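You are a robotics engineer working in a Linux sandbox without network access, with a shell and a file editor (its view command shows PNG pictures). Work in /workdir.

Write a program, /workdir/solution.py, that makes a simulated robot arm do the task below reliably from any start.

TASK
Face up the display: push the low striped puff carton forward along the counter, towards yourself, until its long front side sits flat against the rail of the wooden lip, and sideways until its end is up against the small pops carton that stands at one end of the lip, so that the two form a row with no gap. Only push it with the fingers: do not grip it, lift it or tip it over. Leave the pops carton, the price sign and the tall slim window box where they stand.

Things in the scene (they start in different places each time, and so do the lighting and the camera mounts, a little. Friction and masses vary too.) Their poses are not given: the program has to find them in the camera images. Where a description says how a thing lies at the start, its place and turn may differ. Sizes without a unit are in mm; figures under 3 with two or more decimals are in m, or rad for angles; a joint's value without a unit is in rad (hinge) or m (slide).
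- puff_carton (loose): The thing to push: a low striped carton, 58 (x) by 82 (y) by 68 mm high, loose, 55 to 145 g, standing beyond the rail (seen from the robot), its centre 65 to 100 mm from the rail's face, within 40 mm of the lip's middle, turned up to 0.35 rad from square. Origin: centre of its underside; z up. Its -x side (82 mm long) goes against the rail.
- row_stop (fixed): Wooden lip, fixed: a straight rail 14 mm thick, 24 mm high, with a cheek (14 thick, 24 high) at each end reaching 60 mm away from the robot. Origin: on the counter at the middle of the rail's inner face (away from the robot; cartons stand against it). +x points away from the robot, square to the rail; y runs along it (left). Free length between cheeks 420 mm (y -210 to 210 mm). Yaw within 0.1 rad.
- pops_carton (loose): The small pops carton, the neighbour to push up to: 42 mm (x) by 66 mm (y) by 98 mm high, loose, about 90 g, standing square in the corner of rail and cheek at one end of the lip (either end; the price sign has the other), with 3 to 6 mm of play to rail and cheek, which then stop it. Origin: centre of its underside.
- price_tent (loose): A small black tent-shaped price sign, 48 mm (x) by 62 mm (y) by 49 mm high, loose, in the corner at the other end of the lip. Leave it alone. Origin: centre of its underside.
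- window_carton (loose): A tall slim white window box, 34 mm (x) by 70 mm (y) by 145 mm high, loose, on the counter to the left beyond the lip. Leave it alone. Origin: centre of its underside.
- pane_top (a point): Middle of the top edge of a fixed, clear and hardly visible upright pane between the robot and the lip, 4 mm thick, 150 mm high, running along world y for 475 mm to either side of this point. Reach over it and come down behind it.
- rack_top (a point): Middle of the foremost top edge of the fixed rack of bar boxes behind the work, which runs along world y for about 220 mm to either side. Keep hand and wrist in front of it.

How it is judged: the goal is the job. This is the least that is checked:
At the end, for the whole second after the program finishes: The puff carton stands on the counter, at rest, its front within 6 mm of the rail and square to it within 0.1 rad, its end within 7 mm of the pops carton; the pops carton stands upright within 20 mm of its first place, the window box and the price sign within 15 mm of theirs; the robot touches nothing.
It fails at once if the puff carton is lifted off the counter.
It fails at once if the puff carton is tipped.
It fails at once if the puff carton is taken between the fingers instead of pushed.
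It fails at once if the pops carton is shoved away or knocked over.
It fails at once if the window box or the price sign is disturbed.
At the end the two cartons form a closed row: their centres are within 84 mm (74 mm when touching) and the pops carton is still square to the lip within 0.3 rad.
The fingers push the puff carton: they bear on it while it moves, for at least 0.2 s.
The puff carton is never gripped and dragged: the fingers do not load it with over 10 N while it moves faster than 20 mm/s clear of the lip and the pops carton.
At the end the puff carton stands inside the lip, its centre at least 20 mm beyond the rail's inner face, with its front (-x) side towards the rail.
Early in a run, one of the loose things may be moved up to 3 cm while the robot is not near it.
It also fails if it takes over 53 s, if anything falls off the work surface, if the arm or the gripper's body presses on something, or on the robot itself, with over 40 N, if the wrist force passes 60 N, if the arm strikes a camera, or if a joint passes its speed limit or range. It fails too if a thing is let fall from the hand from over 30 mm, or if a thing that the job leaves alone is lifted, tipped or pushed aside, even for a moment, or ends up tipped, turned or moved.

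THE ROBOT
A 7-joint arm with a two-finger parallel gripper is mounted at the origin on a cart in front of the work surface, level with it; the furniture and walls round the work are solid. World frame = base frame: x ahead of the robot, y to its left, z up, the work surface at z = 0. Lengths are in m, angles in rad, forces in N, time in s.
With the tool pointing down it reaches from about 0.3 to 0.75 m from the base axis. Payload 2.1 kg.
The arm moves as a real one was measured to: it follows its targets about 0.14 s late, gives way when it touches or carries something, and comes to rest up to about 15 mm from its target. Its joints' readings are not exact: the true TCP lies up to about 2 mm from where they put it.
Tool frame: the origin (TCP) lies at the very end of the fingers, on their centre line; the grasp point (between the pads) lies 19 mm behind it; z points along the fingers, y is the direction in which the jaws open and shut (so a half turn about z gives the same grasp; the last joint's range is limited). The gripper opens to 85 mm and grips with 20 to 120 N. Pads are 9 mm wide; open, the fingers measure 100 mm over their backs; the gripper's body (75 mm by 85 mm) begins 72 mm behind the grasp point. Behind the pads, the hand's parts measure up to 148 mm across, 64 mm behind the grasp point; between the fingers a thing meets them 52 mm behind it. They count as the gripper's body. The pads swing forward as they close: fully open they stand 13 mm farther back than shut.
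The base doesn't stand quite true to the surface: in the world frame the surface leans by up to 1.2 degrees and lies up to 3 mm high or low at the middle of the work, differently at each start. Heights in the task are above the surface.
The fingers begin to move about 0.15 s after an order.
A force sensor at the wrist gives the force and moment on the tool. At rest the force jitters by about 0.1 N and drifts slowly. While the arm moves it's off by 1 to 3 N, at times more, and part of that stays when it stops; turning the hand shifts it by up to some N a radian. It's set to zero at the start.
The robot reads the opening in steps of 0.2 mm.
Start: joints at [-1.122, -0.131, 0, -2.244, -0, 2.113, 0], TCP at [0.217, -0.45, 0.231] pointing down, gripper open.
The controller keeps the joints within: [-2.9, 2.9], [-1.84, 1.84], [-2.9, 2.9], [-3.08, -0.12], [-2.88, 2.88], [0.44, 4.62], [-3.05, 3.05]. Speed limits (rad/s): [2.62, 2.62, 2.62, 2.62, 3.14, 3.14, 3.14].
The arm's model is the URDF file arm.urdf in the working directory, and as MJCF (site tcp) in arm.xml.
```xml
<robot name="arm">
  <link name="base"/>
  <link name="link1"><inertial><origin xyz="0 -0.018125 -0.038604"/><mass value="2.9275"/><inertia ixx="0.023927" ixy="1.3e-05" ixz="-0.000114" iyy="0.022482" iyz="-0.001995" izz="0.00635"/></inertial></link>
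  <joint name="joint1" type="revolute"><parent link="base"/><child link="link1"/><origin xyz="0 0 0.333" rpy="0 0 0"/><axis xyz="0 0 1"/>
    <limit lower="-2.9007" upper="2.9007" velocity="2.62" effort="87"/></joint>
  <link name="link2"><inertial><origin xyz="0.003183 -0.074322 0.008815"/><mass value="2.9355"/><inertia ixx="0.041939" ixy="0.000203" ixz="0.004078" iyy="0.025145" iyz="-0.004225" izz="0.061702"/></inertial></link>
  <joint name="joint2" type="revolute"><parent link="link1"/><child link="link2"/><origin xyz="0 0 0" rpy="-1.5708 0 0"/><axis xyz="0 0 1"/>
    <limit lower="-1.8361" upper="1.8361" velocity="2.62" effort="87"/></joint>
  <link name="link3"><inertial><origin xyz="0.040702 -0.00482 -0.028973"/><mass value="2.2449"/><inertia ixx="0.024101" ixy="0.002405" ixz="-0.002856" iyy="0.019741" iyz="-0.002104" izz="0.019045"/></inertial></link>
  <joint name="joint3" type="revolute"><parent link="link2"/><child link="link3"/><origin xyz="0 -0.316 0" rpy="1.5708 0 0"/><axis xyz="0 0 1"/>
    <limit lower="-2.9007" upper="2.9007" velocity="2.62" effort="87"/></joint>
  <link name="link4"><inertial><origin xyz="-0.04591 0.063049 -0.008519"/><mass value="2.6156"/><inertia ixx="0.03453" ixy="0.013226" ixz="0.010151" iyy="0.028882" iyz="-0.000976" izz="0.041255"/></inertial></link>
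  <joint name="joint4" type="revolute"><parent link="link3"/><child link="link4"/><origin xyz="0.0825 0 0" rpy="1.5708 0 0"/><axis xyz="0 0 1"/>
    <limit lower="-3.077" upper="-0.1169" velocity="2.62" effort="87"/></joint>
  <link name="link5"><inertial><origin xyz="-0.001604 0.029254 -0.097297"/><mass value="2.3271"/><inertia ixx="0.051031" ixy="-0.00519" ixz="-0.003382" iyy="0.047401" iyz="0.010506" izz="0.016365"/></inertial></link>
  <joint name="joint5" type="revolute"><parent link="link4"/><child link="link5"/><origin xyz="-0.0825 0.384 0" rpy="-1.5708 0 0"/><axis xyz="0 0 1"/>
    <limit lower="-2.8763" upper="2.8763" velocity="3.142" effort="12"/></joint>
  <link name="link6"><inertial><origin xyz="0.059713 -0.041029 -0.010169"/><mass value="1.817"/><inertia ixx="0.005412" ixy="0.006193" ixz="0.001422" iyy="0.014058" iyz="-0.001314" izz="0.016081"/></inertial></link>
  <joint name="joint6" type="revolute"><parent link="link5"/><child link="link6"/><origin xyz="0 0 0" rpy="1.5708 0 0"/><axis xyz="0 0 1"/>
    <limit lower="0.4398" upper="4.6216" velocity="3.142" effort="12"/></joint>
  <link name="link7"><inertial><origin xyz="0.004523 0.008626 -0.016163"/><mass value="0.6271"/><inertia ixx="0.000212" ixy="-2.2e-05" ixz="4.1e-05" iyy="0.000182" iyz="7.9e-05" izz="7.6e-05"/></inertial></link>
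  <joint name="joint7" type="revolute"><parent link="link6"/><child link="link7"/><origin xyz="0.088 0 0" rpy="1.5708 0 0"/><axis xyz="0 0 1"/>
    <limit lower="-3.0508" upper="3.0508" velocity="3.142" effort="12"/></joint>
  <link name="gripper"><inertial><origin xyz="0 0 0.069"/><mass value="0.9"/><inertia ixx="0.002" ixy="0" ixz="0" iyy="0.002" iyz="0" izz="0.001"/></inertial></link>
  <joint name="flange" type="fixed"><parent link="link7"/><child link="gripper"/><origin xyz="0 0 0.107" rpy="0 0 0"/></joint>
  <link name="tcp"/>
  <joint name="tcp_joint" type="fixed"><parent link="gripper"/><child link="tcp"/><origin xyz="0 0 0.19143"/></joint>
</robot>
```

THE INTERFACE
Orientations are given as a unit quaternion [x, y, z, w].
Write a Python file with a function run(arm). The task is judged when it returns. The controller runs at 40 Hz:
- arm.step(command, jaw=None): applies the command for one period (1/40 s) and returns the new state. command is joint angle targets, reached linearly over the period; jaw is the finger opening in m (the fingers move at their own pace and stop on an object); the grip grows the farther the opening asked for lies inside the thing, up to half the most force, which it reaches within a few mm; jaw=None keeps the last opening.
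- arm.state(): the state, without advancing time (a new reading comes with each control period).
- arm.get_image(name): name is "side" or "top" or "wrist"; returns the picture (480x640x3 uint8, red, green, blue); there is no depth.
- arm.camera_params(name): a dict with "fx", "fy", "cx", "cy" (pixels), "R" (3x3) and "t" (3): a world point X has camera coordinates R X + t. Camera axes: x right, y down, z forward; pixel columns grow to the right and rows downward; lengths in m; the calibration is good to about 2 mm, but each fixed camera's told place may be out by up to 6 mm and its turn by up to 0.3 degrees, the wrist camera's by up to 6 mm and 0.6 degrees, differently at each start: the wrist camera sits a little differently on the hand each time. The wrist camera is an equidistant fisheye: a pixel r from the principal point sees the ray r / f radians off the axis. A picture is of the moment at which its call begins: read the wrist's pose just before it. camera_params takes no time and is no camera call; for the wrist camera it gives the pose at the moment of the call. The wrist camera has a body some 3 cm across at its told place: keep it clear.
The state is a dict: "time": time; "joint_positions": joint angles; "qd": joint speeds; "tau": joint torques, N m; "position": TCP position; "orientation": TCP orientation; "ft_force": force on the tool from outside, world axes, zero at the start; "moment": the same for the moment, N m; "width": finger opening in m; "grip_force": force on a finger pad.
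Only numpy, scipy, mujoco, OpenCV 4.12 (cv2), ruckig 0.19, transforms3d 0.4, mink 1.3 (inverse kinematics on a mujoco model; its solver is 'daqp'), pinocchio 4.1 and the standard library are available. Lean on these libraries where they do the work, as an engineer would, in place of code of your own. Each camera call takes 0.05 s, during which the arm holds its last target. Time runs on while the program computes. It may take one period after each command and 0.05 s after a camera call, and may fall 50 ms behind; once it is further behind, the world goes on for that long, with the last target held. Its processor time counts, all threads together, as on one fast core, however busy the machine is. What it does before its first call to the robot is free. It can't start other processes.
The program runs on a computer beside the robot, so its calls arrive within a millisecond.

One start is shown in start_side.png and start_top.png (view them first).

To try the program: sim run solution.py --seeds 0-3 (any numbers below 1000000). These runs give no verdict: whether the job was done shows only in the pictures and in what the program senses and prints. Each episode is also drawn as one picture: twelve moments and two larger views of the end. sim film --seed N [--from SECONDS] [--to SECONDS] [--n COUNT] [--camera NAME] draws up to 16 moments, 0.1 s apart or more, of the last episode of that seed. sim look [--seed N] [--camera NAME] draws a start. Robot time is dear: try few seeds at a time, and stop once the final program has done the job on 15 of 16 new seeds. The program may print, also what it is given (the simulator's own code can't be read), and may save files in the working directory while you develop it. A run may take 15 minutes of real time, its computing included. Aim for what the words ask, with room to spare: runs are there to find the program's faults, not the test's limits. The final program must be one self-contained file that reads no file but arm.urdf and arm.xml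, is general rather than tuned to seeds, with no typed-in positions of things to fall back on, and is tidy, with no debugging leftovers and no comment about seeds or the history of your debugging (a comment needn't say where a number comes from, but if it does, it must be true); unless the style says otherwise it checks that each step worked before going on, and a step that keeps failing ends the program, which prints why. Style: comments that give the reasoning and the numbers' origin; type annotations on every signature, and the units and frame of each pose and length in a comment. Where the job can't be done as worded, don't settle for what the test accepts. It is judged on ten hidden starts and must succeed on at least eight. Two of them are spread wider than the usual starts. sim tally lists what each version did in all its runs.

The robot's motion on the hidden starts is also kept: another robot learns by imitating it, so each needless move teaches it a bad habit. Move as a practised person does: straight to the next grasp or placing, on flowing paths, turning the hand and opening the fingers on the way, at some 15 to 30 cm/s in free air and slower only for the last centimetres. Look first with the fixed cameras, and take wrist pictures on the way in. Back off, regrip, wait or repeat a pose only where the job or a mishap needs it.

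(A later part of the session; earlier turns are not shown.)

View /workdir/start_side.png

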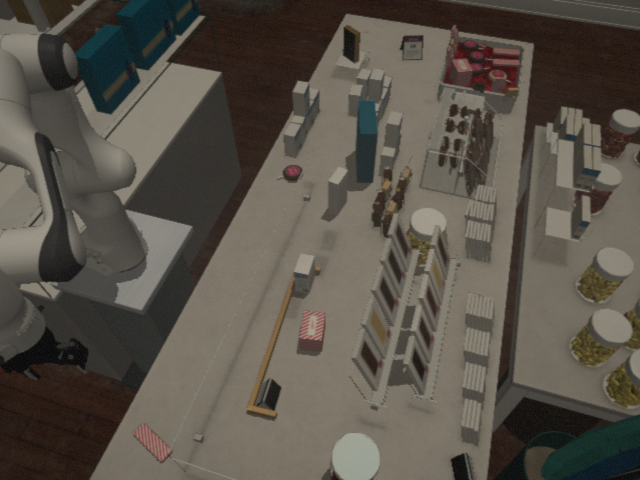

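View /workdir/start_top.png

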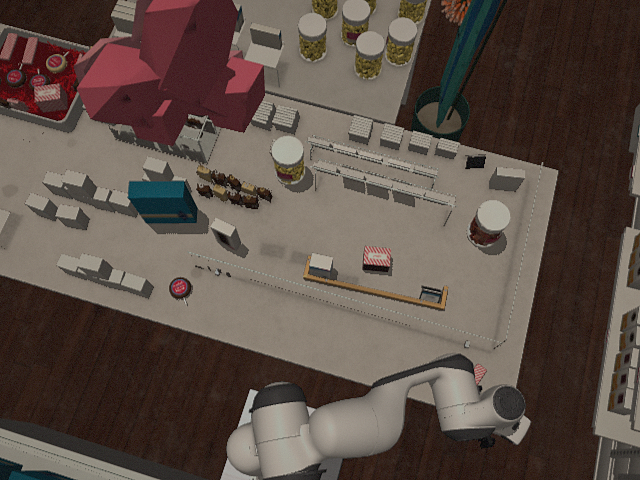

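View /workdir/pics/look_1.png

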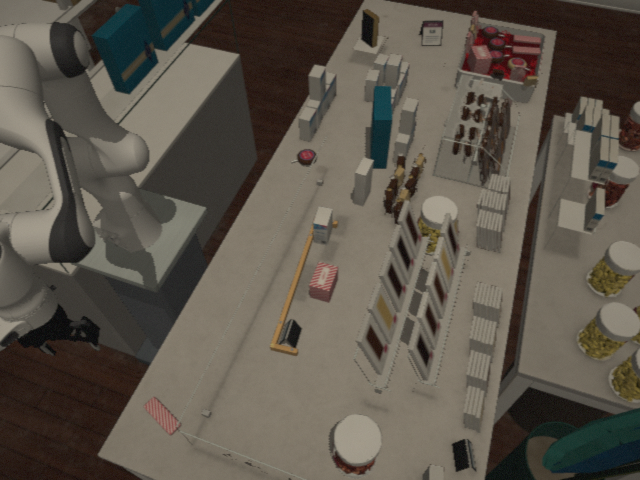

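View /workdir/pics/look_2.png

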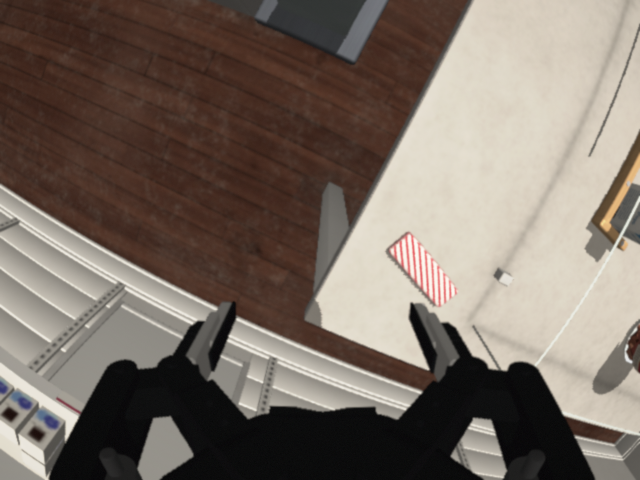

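```bash
cd /workdir; mkdir -p dev data; cat > dev/cap.py <<'E'
import numpy as np, pickle, os, time
def run(arm):
    d={'state':arm.state()}
    for c in ('top','side','wrist'):
        d[c]=(arm.camera_params(c),arm.get_image(c))
    n=len([f for f in os.listdir('data') if f.startswith('s')])
    pickle.dump(d,open(f'data/s{n}.pkl','wb'))
    print(n,{c:d[c][0] for c in ('top','side','wrist')} if n==0 else '', d['state'] if n==0 else '')
E
time sim run dev/cap.py --seeds 0; ls data
```

```text
seed 0: ran (1.45 s)
  peaks (forces smoothed over 0.04 s; joint_speed as a share of its limit): {'wrist_N': 0.05, 'joint_speed': 0.0}
  printed:
    0 {'top': {'fx': 653.7286504023058, 'fy': 653.7286504023058, 'cx': 327.6320233001064, 'cy': 237.81320769159163, 'R': array([[ 0.26417052, -0.96443112, -0.00930304],
           [-0.91185685, -0.24660403, -0.32818217],
           [ 0.31421493,  0.09517909, -0.94456864]]), 't': array([-0.08747892,  0.65041579,  1.87482798])}, 'side': {'fx': 500.47693050444974, 'fy': 500.47693050444974, 'cx': 329.000942231889, 'cy': 243.46095083950587, 'R': array([[ 0.95369544,  0.3005542 , -0.01149704],
           [ 0.23230866, -0.76034629, -0.60655273],
           [-0.1910437 ,  0.57579571, -0.79496013]]), 't': array([-0.59469727,  0.0041374 ,  1.52533974])}, 'wrist': {'fx': 371.64829954431775, 'fy': 371.64829954431775, 'cx': 320.83805787439326, 'cy': 233.68818728990425, 'R': array([[ 9.01136157e-01,  4.33535445e-01, -8.03067980e-04],
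           [ 4.15098245e-01, -8.62275620e-01,  2.90127907e-01],
           [ 1.25088265e-01, -2.61778099e-01, -9.56987540e-01]]), 't': array([ 1.93773353e-04, -5.15835540e-01,  2.64329268e-01])}} {'time': 0.0, 'joint_positions': array([-1.12200529e+00, -1.31702408e-01,  3.27976028e-05, -2.24393744e+00,
           -2.60639485e-07,  2.11246415e+00,  9.58510617e-06]), 'qd': array([-0.00342647, -0.00117535, -0.00269004,  0.0001761 ,  0.00159001,
            0.00556971,  0.00084439]), 'tau': array([-1.38394314e-01, -2.59331122e+01, -2.52386201e-01,  2.32329424e+01,
            6.76659533e-01,  2.43182468e+00, -6.82471606e-03]), 'position': array([ 0.21693076, -0.45043416,  0.2314896 ]), 'orientation': array([ 8.46728223e-01, -5.32025661e-01,  9.57936662e-05,  6.28640835e-05]), 'ft_force': array([0., 0., 0.]), 'moment': array([-0.00174803, -0.00113069, -0.00262931]), 'grip_force': 0.0, 'width': 0.08536200000000001}
1 run
s0.pkl

real	0m25.635s
user	0m0.043s
sys	0m0.015s
```

```bash
cd /workdir; sed -i "s/n=len.*/n=int(time.time()*1000)%10**8/; s/print(n,.*/print(n)/" dev/cap.py;  time sim run dev/cap.py --seeds 1-11 | grep -v peaks; ls data
```

```text
seed 1: ran (1.45 s)
  printed:
    15332597
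seed 2: ran (1.45 s)
  printed:
    15332493
seed 3: ran (1.45 s)
  printed:
    15333657
seed 4: ran (1.45 s)
  printed:
    15335083
seed 5: ran (1.45 s)
  printed:
    15345796
seed 6: ran (1.45 s)
  printed:
    15345583
seed 7: ran (1.45 s)
  printed:
    15346822
seed 8: ran (1.45 s)
  printed:
    15350158
seed 9: ran (1.45 s)
  printed:
    15355445
seed 10: ran (1.45 s)
  printed:
    15354716
seed 11: ran (1.45 s)
  printed:
    15357210
11 run
s0.pkl
s15332493.pkl
s15332597.pkl
s15333657.pkl
s15335083.pkl
s15345583.pkl
s15345796.pkl
s15346822.pkl
s15350158.pkl
s15354716.pkl
s15355445.pkl
s15357210.pkl

real	0m42.380s
user	0m0.046s
sys	0m0.009s
```

```bash
cd /workdir/data; i=1; for n in 15332597 15332493 15333657 15335083 15345796 15345583 15346822 15350158 15355445 15354716 15357210; do mv s$n.pkl s$i.pkl; i=$((i+1)); done; cd ..
cat > dev/rect.py <<'E'
import numpy as np, pickle, cv2, sys
def proj(p,X):
    c=X@p['R'].T+p['t']; return np.stack([p['fx']*c[...,0]/c[...,2]+p['cx'],p['fy']*c[...,1]/c[...,2]+p['cy']],-1)
def rect(p,im,z=0.0,res=0.0015):
    xs=np.arange(0.9,0.3,-res); ys=np.arange(0.45,-0.55,-res)
    X,Y=np.meshgrid(xs,ys,indexing='ij'); uv=proj(p,np.stack([X,Y,X*0+z],-1)).astype(np.float32)
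    o=cv2.remap(im,uv[...,0],uv[...,1],cv2.INTER_CUBIC)
    for x in np.arange(.4,.9,.1): cv2.putText(o,'%.1f'%x,(0,int((0.9-x)/res)),0,.4,(0,255,0)); cv2.line(o,(0,int((0.9-x)/res)),(30,int((0.9-x)/res)),(0,255,0))
    for y in np.arange(-.5,.45,.1): cv2.putText(o,'|%.1f'%y,(int((0.45-y)/res),10),0,.4,(0,255,0))
    return o
if __name__=='__main__':
  for k in range(2):
    ims=[rect(*pickle.load(open(f'data/s{s}.pkl','rb'))['top']) for s in range(6*k,6*k+6)]
    cv2.imwrite(f'pics/r{k}.png',np.vstack([np.hstack(ims[i:i+2]) for i in (0,2,4)])[...,::-1])
  d=pickle.load(open('data/s0.pkl','rb'))
  cv2.imwrite('pics/z.png',np.vstack([cv2.resize(d['top'][1][120:380,170:570],None,fx=3,fy=3,interpolation=cv2.INTER_CUBIC),cv2.resize(d['side'][1][160:480,120:520],None,fx=3,fy=3,interpolation=cv2.INTER_CUBIC)])[...,::-1])
  for c in ('top','side','wrist'): p=d[c][0]; print(-p['R'].T@p['t'])
E
python dev/rect.py
```

View /workdir/pics/r0.png

View /workdir/pics/r1.png

View /workdir/pics/z.png

```text
[ 0.0270965  -0.10241666  1.98354476]
[ 0.85760548 -0.69639946  1.20825657]
[ 0.18088332 -0.3756808   0.40261826]
```

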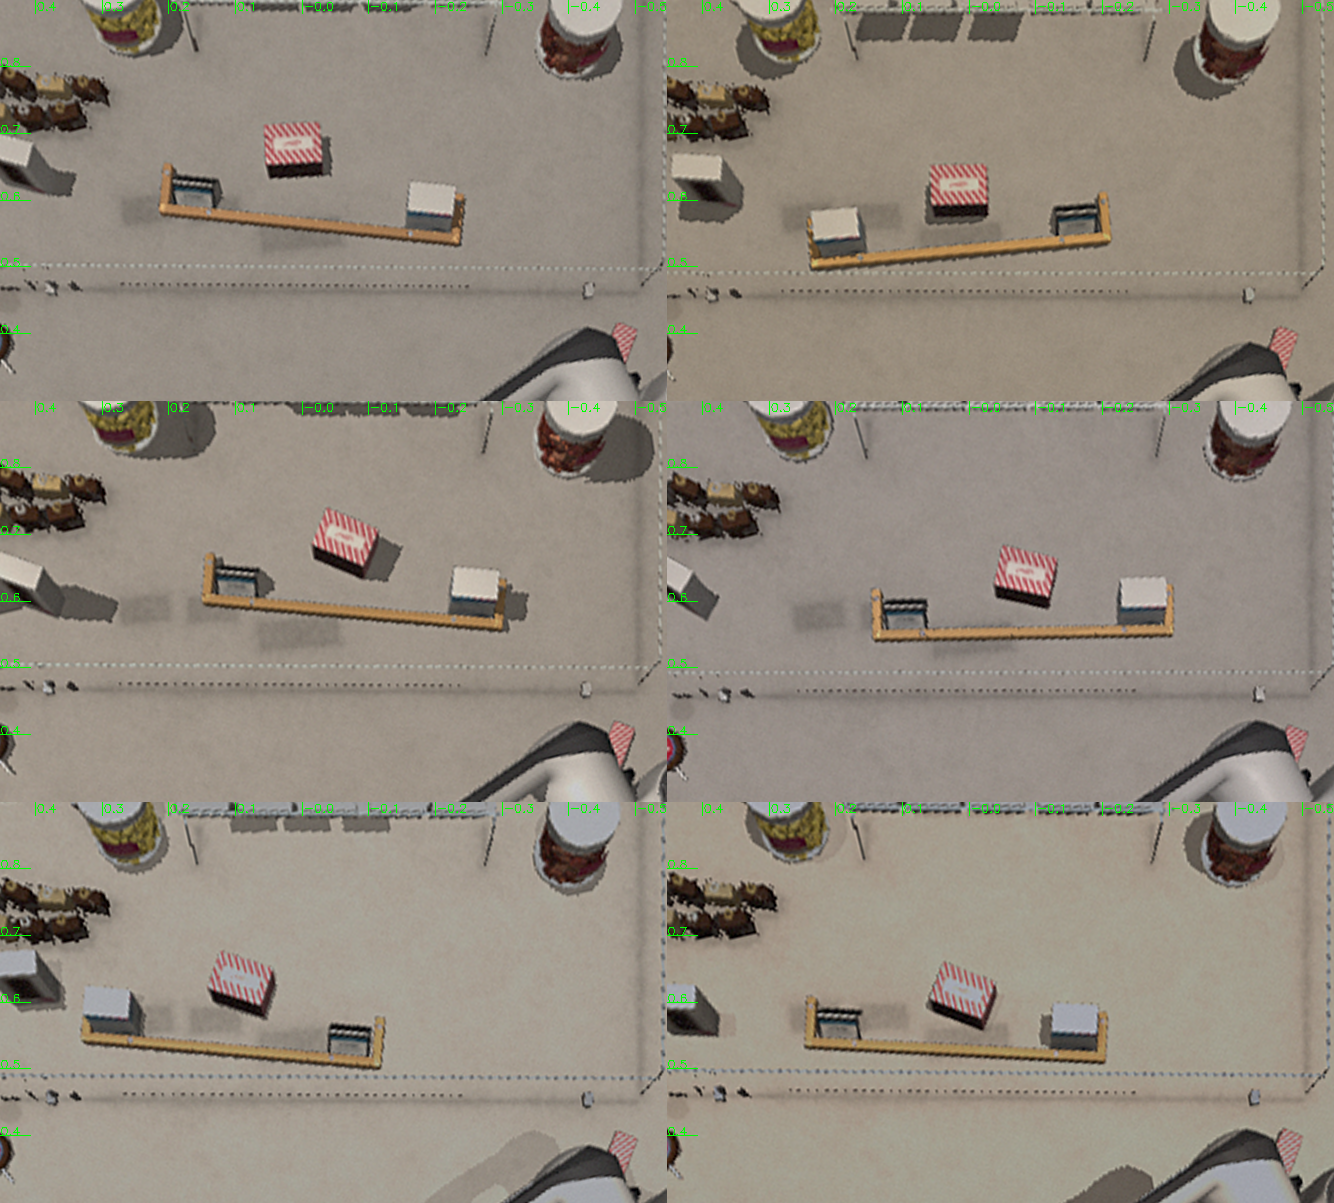

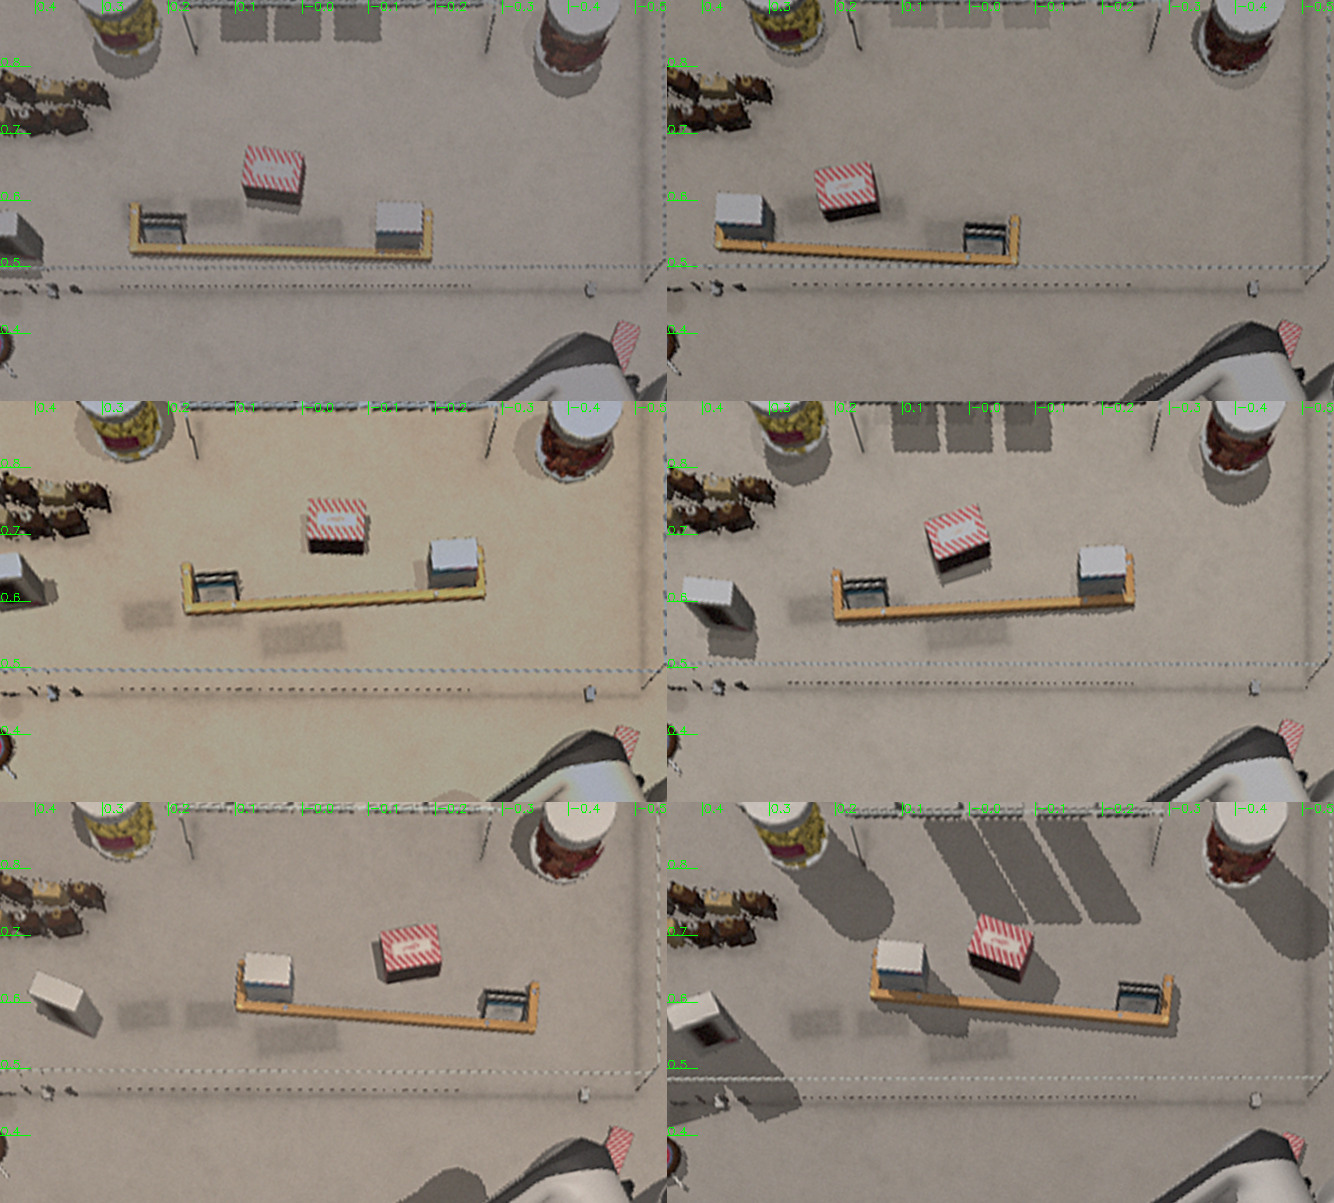

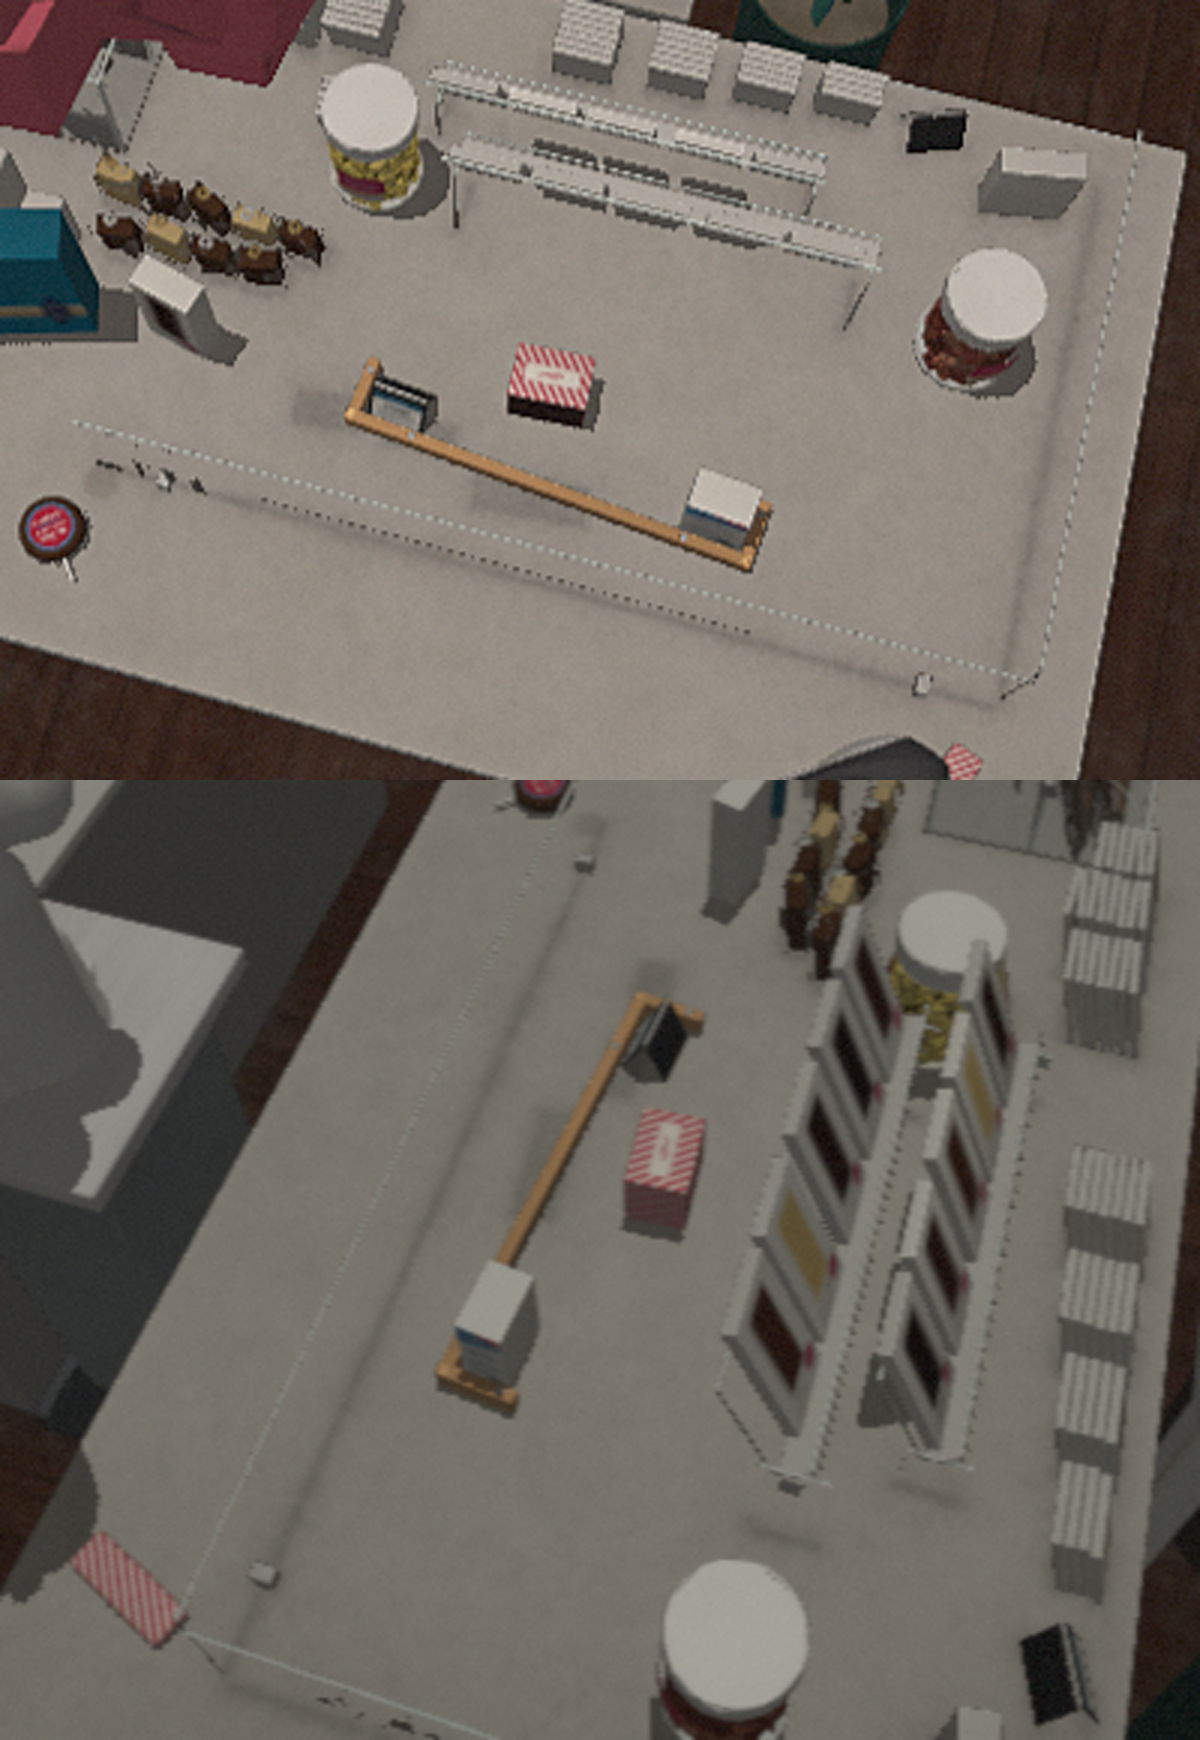

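```bash
cd /workdir; cat > dev/r2.py <<'E'
import sys; sys.path.insert(0,'dev')
from rect import *
def rect2(p,im,z,res=0.0015):
    xs=np.arange(1.0,0.6,-res); ys=np.arange(0.3,-0.4,-res)
    X,Y=np.meshgrid(xs,ys,indexing='ij'); uv=proj(p,np.stack([X,Y,X*0+z],-1)).astype(np.float32)
    o=cv2.remap(im,uv[...,0],uv[...,1],cv2.INTER_CUBIC)
    for x in np.arange(.65,1,.05): cv2.putText(o,'%.2f'%x,(0,int((1-x)/res)),0,.4,(0,255,0)); cv2.line(o,(0,int((1-x)/res)),(130,int((1-x)/res)),(0,255,0))
    cv2.putText(o,'z%.2f'%z,(200,250),0,.6,(0,255,0))
    return o
d=pickle.load(open('data/s0.pkl','rb'))
cv2.imwrite('pics/z.png',np.vstack([np.hstack([rect2(*d[c],z) for c in('top','side')]) for z in (.12,.16,.2,.24,.28)])[...,::-1])
E
python dev/r2.py
```

View /workdir/pics/z.png

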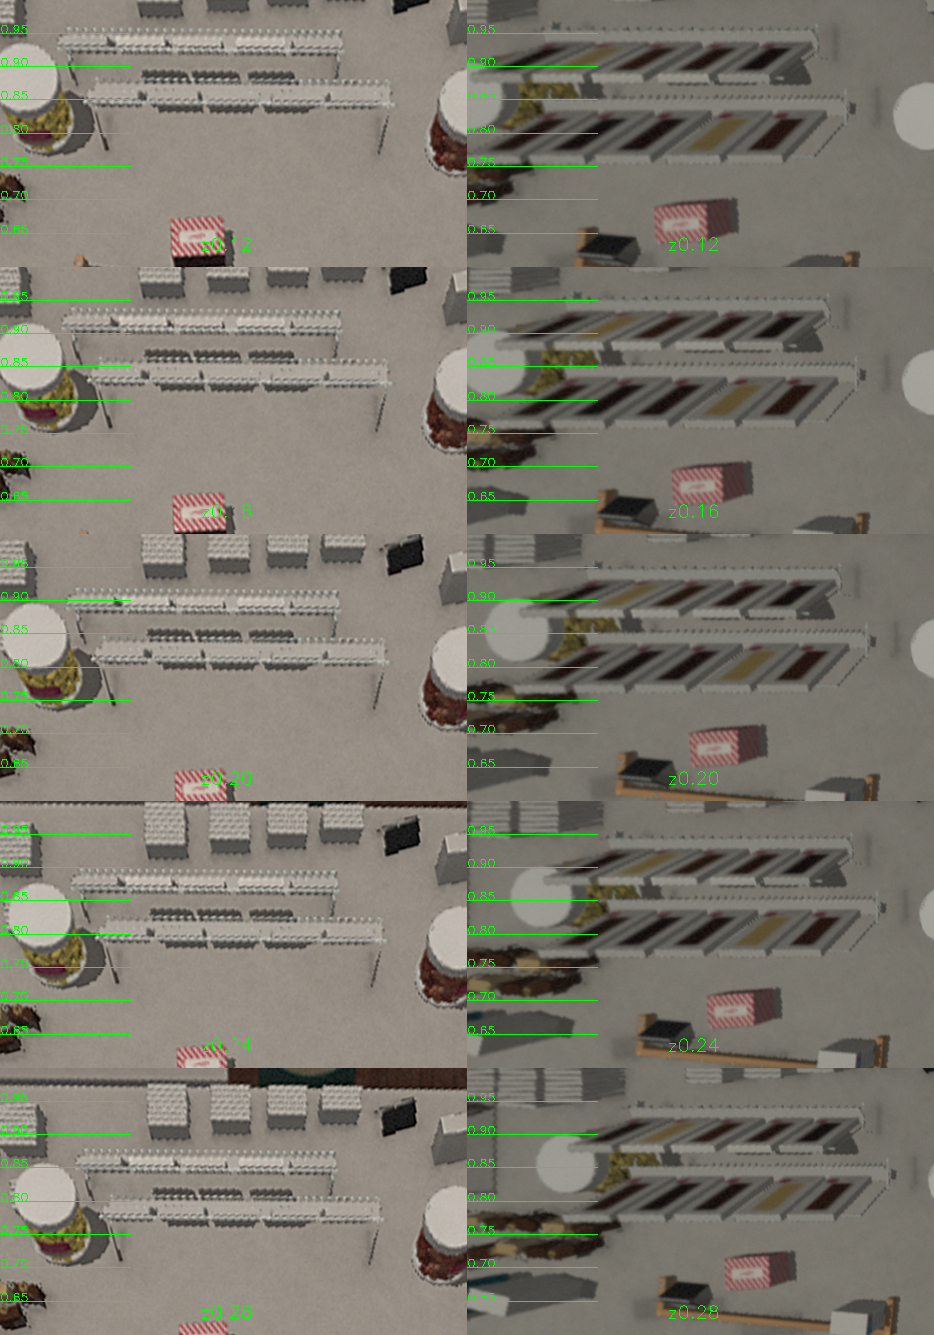

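```bash
cd /workdir; cat > dev/fly.py <<'E'
import numpy as np, pickle, mujoco, mink
from scipy.spatial.transform import Rotation as Ro, Slerp
m=mujoco.MjModel.from_xml_path('arm.xml')
def run(arm):
    s=arm.state(); cfg=mink.Configuration(m); cfg.update(s['joint_positions'])
    ft=mink.FrameTask('tcp','site',1.0,0.5); pt=mink.PostureTask(m,[0,0,.02,0,0,0,0]); pt.set_target(s['joint_positions'])
    p=s['position'].copy(); R=Ro.from_quat(s['orientation']); log=[]; shots=[]
    def go(p1,R1,T,jaw=None,hold=.6):
        nonlocal p,R
        sl=Slerp([0,1],Ro.concatenate([R,R1])); n=int(T*40)
        for i in range(1,n+1+int(hold*40)):
            u=min(i/n,1); u=u**3*(10-15*u+6*u*u); pp=p+(np.array(p1)-p)*u
            ft.set_target(mink.SE3.from_rotation_and_translation(mink.SO3.from_matrix(sl(min(u,1)).as_matrix()),pp))
            for k in range(2): cfg.integrate_inplace(mink.solve_ik(cfg,[ft,pt],1,'daqp',1e-6,limits=[]),1)
            st=arm.step(cfg.q,jaw); log.append((pp,cfg.q.copy(),st))
        p=np.array(p1); R=R1
        d={'state':arm.state()}
        for c in ('wrist','top','side'): d[c]=(arm.camera_params(c),arm.get_image(c))
        shots.append(d); print(p,np.round((d['state']['position']-p)*1e3,1),d['state']['ft_force'].round(1),d['state']['width'])
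    def ori(yaw=0,pitch=0,roll=0): return Ro.from_euler('zyx',[yaw,pitch,roll])*Ro.from_euler('x',np.pi)
    go([.5,-.25,.26],ori(0,-.4),2.2,.045)
    go([.58,-.05,.26],ori(0,-.4),1.5,.0)
    go([.55,.15,.22],ori(0,-.6),1.5,.045)
    go([.62,0,.2],ori(0,0),1.5,.045)
    go([.55,-.1,.3],ori(1.0,0),1.5,.02)
    go([.55,-.4,.62],ori(0,0,0.7),2.5,.045)
    go([.55,-.4,.62],ori(1.57,0,0.7),1.5,.045)
    pickle.dump((log,shots),open('data/fly.pkl','wb'))
E
sim run dev/fly.py --seeds 8; python - <<'E'
import pickle,cv2,numpy as np
log,sh=pickle.load(open('data/fly.pkl','rb'))
cv2.imwrite('pics/z.png',np.vstack([np.hstack([sh[i]['wrist'][1],sh[i+1]['wrist'][1]]) for i in (0,2)]+[np.hstack([sh[5]['side'][1],sh[6]['side'][1]])])[...,::-1])
E
```

View /workdir/pics/z.png

```text
seed 8: stopped at 13.34 s: joint 6 passed its speed limit (13.34 s)
  peaks (forces smoothed over 0.04 s; joint_speed as a share of its limit): {'wrist_N': 26.85, 'joint_speed': 1.25}
  printed:
    [ 0.5  -0.25  0.26] [-8.2  2.  -3.1] [1.3 0.3 0. ] 0.045018
    [ 0.58 -0.05  0.26] [-7.   2.3 -2.9] [0.7 0.3 0.1] 0.0
    [0.55 0.15 0.22] [-0.5 -2.5  0.4] [ 1.3  0.2 -0.2] 0.045018
    [0.62 0.   0.2 ] [-1.8 -2.7 -4.1] [ 1.2  0.5 -0.2] 0.045018
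    [ 0.55 -0.1   0.3 ] [ 7.7 -2.9 -4.4] [ 1.7  1.1 -0.5] 0.019926000000000003
seed 8 drawn, picture: /workdir/pics/film_13_8.png
1 run
Traceback (most recent call last):
  File "<stdin>", line 2, in <module>
FileNotFoundError: [Errno 2] No such file or directory: 'data/fly.pkl'
```

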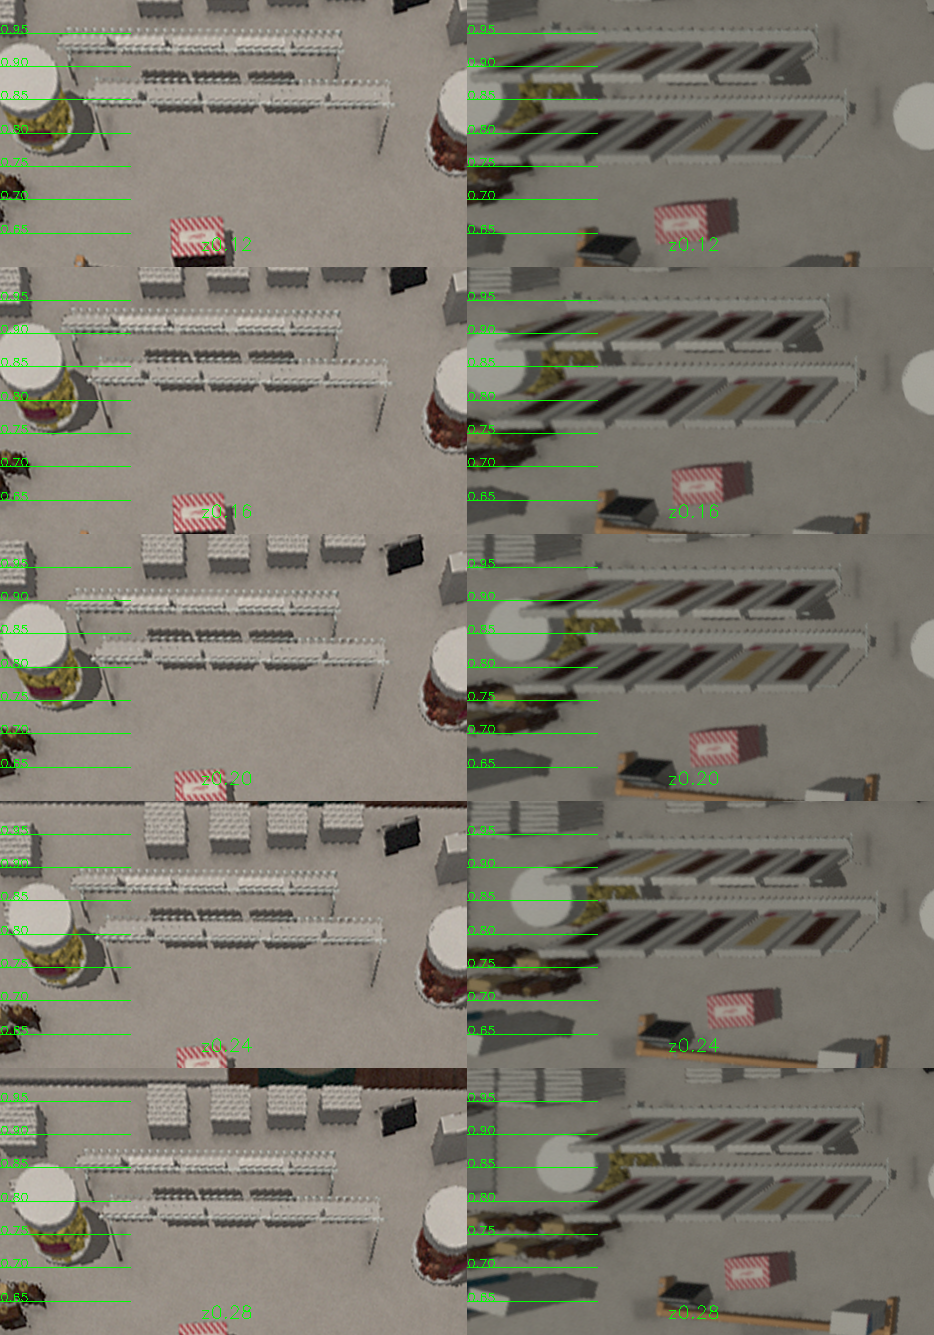

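```bash
cd /workdir; sed -i 's/go(\[.55,-.4,.62\],ori(0,0,0.7),2.5,.045)/go([.5,-.35,.45],ori(0,0,-0.9),2.5,.045)/; s/go(\[.55,-.4,.62\],ori(1.57,0,0.7),1.5,.045)/go([.5,-.35,.45],ori(-1.2,0,-0.9),1.5,.045)/' dev/fly.py
cat > dev/dry.py <<'E'
import sys,pickle,numpy as np; sys.path.insert(0,'dev'); import fly
d=pickle.load(open('data/s8.pkl','rb'))
class A:
    Q=[]
    def state(s): return d['state']
    def step(s,q,j): s.Q.append(q.copy()); return d['state']
    def camera_params(s,c): return 0
    def get_image(s,c): return 0
fly.run(A()); Q=np.array(A.Q); print(abs(np.diff(Q,axis=0)).max(0)*40,Q.min(0),Q.max(0))
E
python dev/dry.py | tail -3
```

```text
 1.35516395e+00 1.11721869e+00 1.49888926e+00] [-1.12199505e+00 -2.80985635e-01 -9.68915573e-06 -2.58478529e+00
 -9.44420405e-01  1.91216538e+00 -1.17985369e+00] [ 2.40618734e-01  2.50033491e-01 -7.14122800e-06 -1.84376590e+00
  3.31708887e-01  2.92866555e+00  1.23903759e+00]
```

```bash
cd /workdir; rm data/fly.pkl; sim run dev/fly.py --seeds 8; python - <<'E'
import pickle,cv2,numpy as np
log,sh=pickle.load(open('data/fly.pkl','rb'))
cv2.imwrite('pics/z.png',np.vstack([np.hstack([sh[i]['wrist'][1],sh[i+1]['wrist'][1]]) for i in (0,2)]+[np.hstack([sh[5]['side'][1],sh[6]['side'][1]])])[...,::-1])
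E
```

View /workdir/pics/z.png

```text
seed 8: ran (18.86 s, 0.11 s of it while the program computed)
  peaks (forces smoothed over 0.04 s; joint_speed as a share of its limit): {'wrist_N': 1.08, 'joint_speed': 0.46}
  printed:
    [ 0.5  -0.25  0.26] [-8.2  2.  -3.1] [1.3 0.3 0. ] 0.045018
    [ 0.58 -0.05  0.26] [-7.   2.3 -2.9] [0.7 0.3 0.1] 0.0
    [0.55 0.15 0.22] [-0.5 -2.5  0.4] [ 1.3  0.2 -0.2] 0.045018
    [0.62 0.   0.2 ] [-1.8 -2.7 -4.1] [ 1.2  0.5 -0.2] 0.045018
    [ 0.55 -0.1   0.3 ] [ 7.7 -2.9 -4.4] [ 1.7  1.1 -0.5] 0.019926000000000003
    [ 0.5  -0.35  0.45] [-1.7  7.3 -7. ] [1.5 1.  0.2] 0.045018
    [ 0.5  -0.35  0.45] [-1.4  6.9 -6.8] [0.  0.9 0.3] 0.045018
seed 8 drawn, picture: /workdir/pics/film_14_8.png
1 run
```

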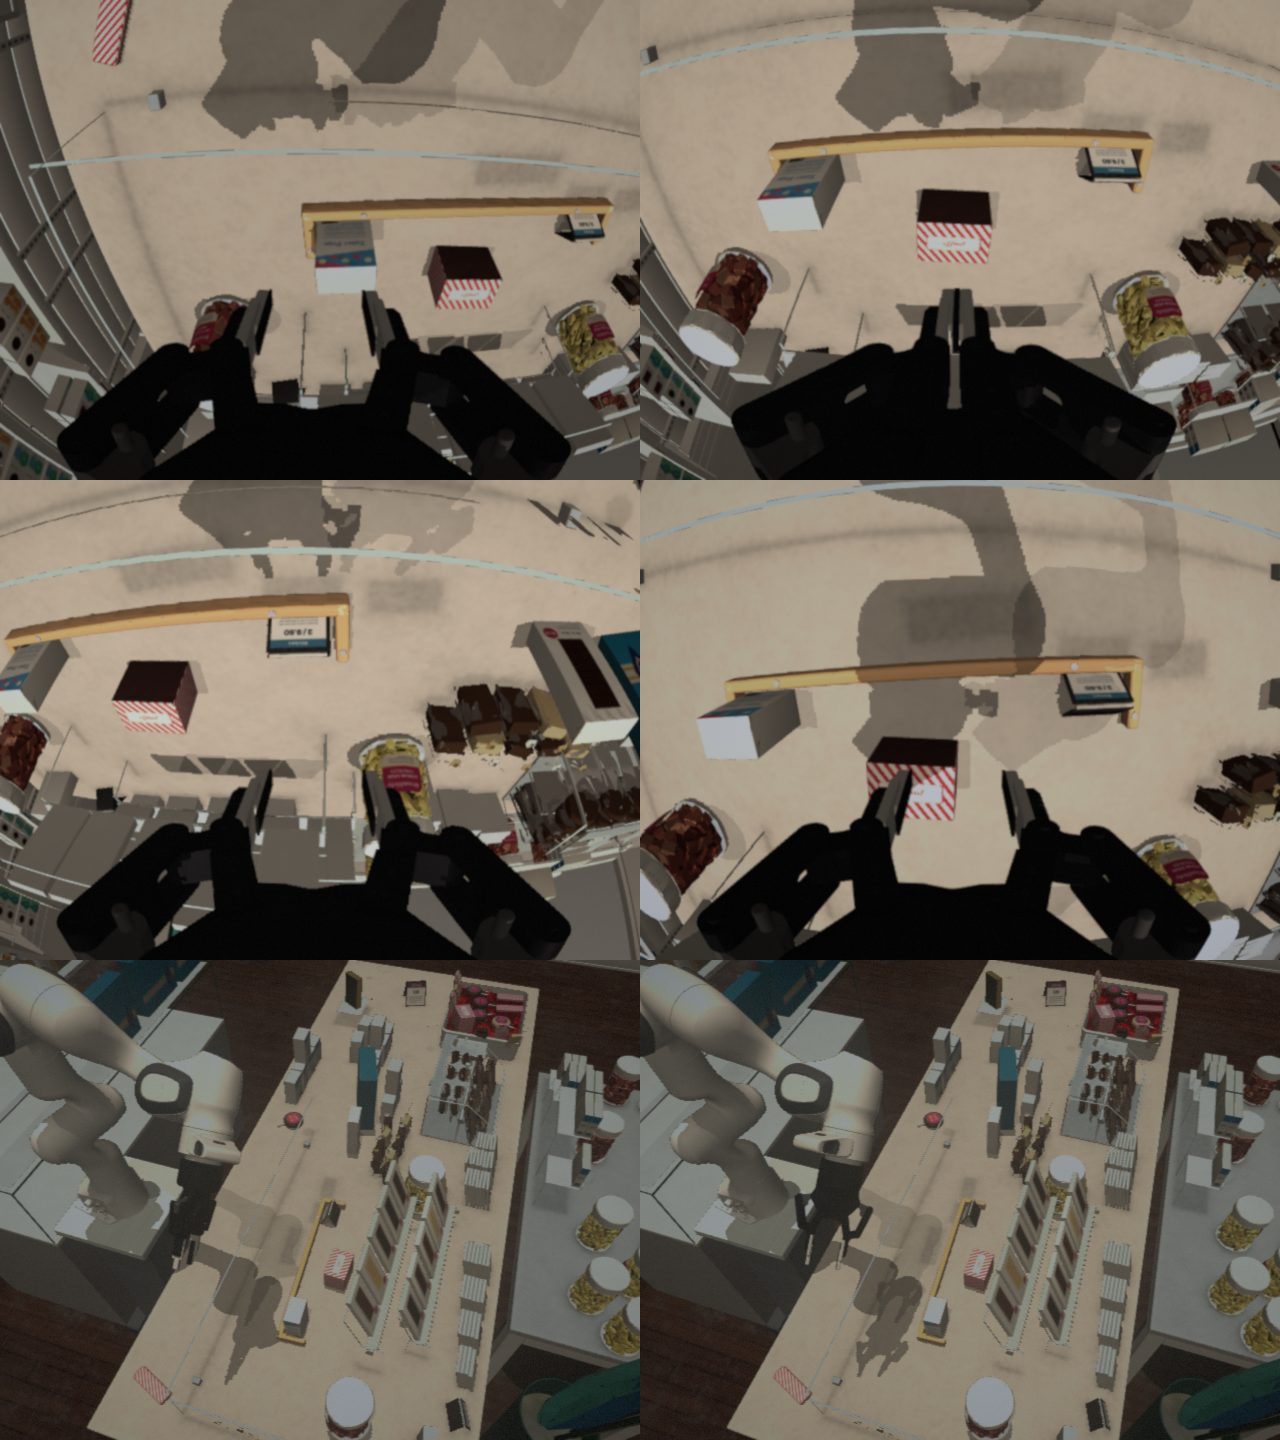

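```bash
cd /workdir; python - <<'E'
import pickle,cv2,numpy as np
log,sh=pickle.load(open('data/fly.pkl','rb'))
g=lambda im,f:cv2.resize((255*(im/255.)**.45).astype(np.uint8),None,fx=f,fy=f,interpolation=cv2.INTER_CUBIC)
a=np.hstack([g(sh[5]['side'][1][160:320,140:260],5),g(sh[6]['side'][1][160:320,140:260],5)])
b=g(sh[3]['wrist'][1][270:480,20:420],3)
cv2.imwrite('pics/z.png',np.vstack([a,b])[...,::-1])
d=pickle.load(open('data/s8.pkl','rb'))
r=lambda im,f:cv2.resize(im,None,fx=f,fy=f,interpolation=cv2.INTER_CUBIC)
cv2.imwrite('pics/z2.png',np.hstack([r(d['side'][1][160:420,320:460],4),r(d['top'][1][60:320,280:500],4)])[...,::-1])
for k in (3,):
  p=sh[k]['wrist'][0]; s=sh[k]['state']
  from scipy.spatial.transform import Rotation as Ro
  R=Ro.from_quat(s['orientation']).as_matrix(); print(R.T@(-p['R'].T@p['t']-s['position']), p['R']@R,p)
E
```

View /workdir/pics/z.png

View /workdir/pics/z2.png

```text
[-8.29501871e-02  4.39900468e-05 -1.71154996e-01] [[ 3.95000537e-04 -9.99999601e-01  8.01160497e-04]
 [ 9.57056895e-01  1.45781523e-04 -2.89900119e-01]
 [ 2.89899887e-01  8.81266880e-04  9.57056570e-01]] {'fx': 371.64829954431775, 'fy': 371.64829954431775, 'cx': 320.83805787439326, 'cy': 233.68818728990425, 'R': array([[ 0.00973682,  0.99972877, -0.02115624],
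       [ 0.95532372, -0.00305001,  0.29554575],
       [ 0.29540106, -0.02308874, -0.9550943 ]]), 't': array([ 0.00100396, -0.61874037,  0.19226215])}
```

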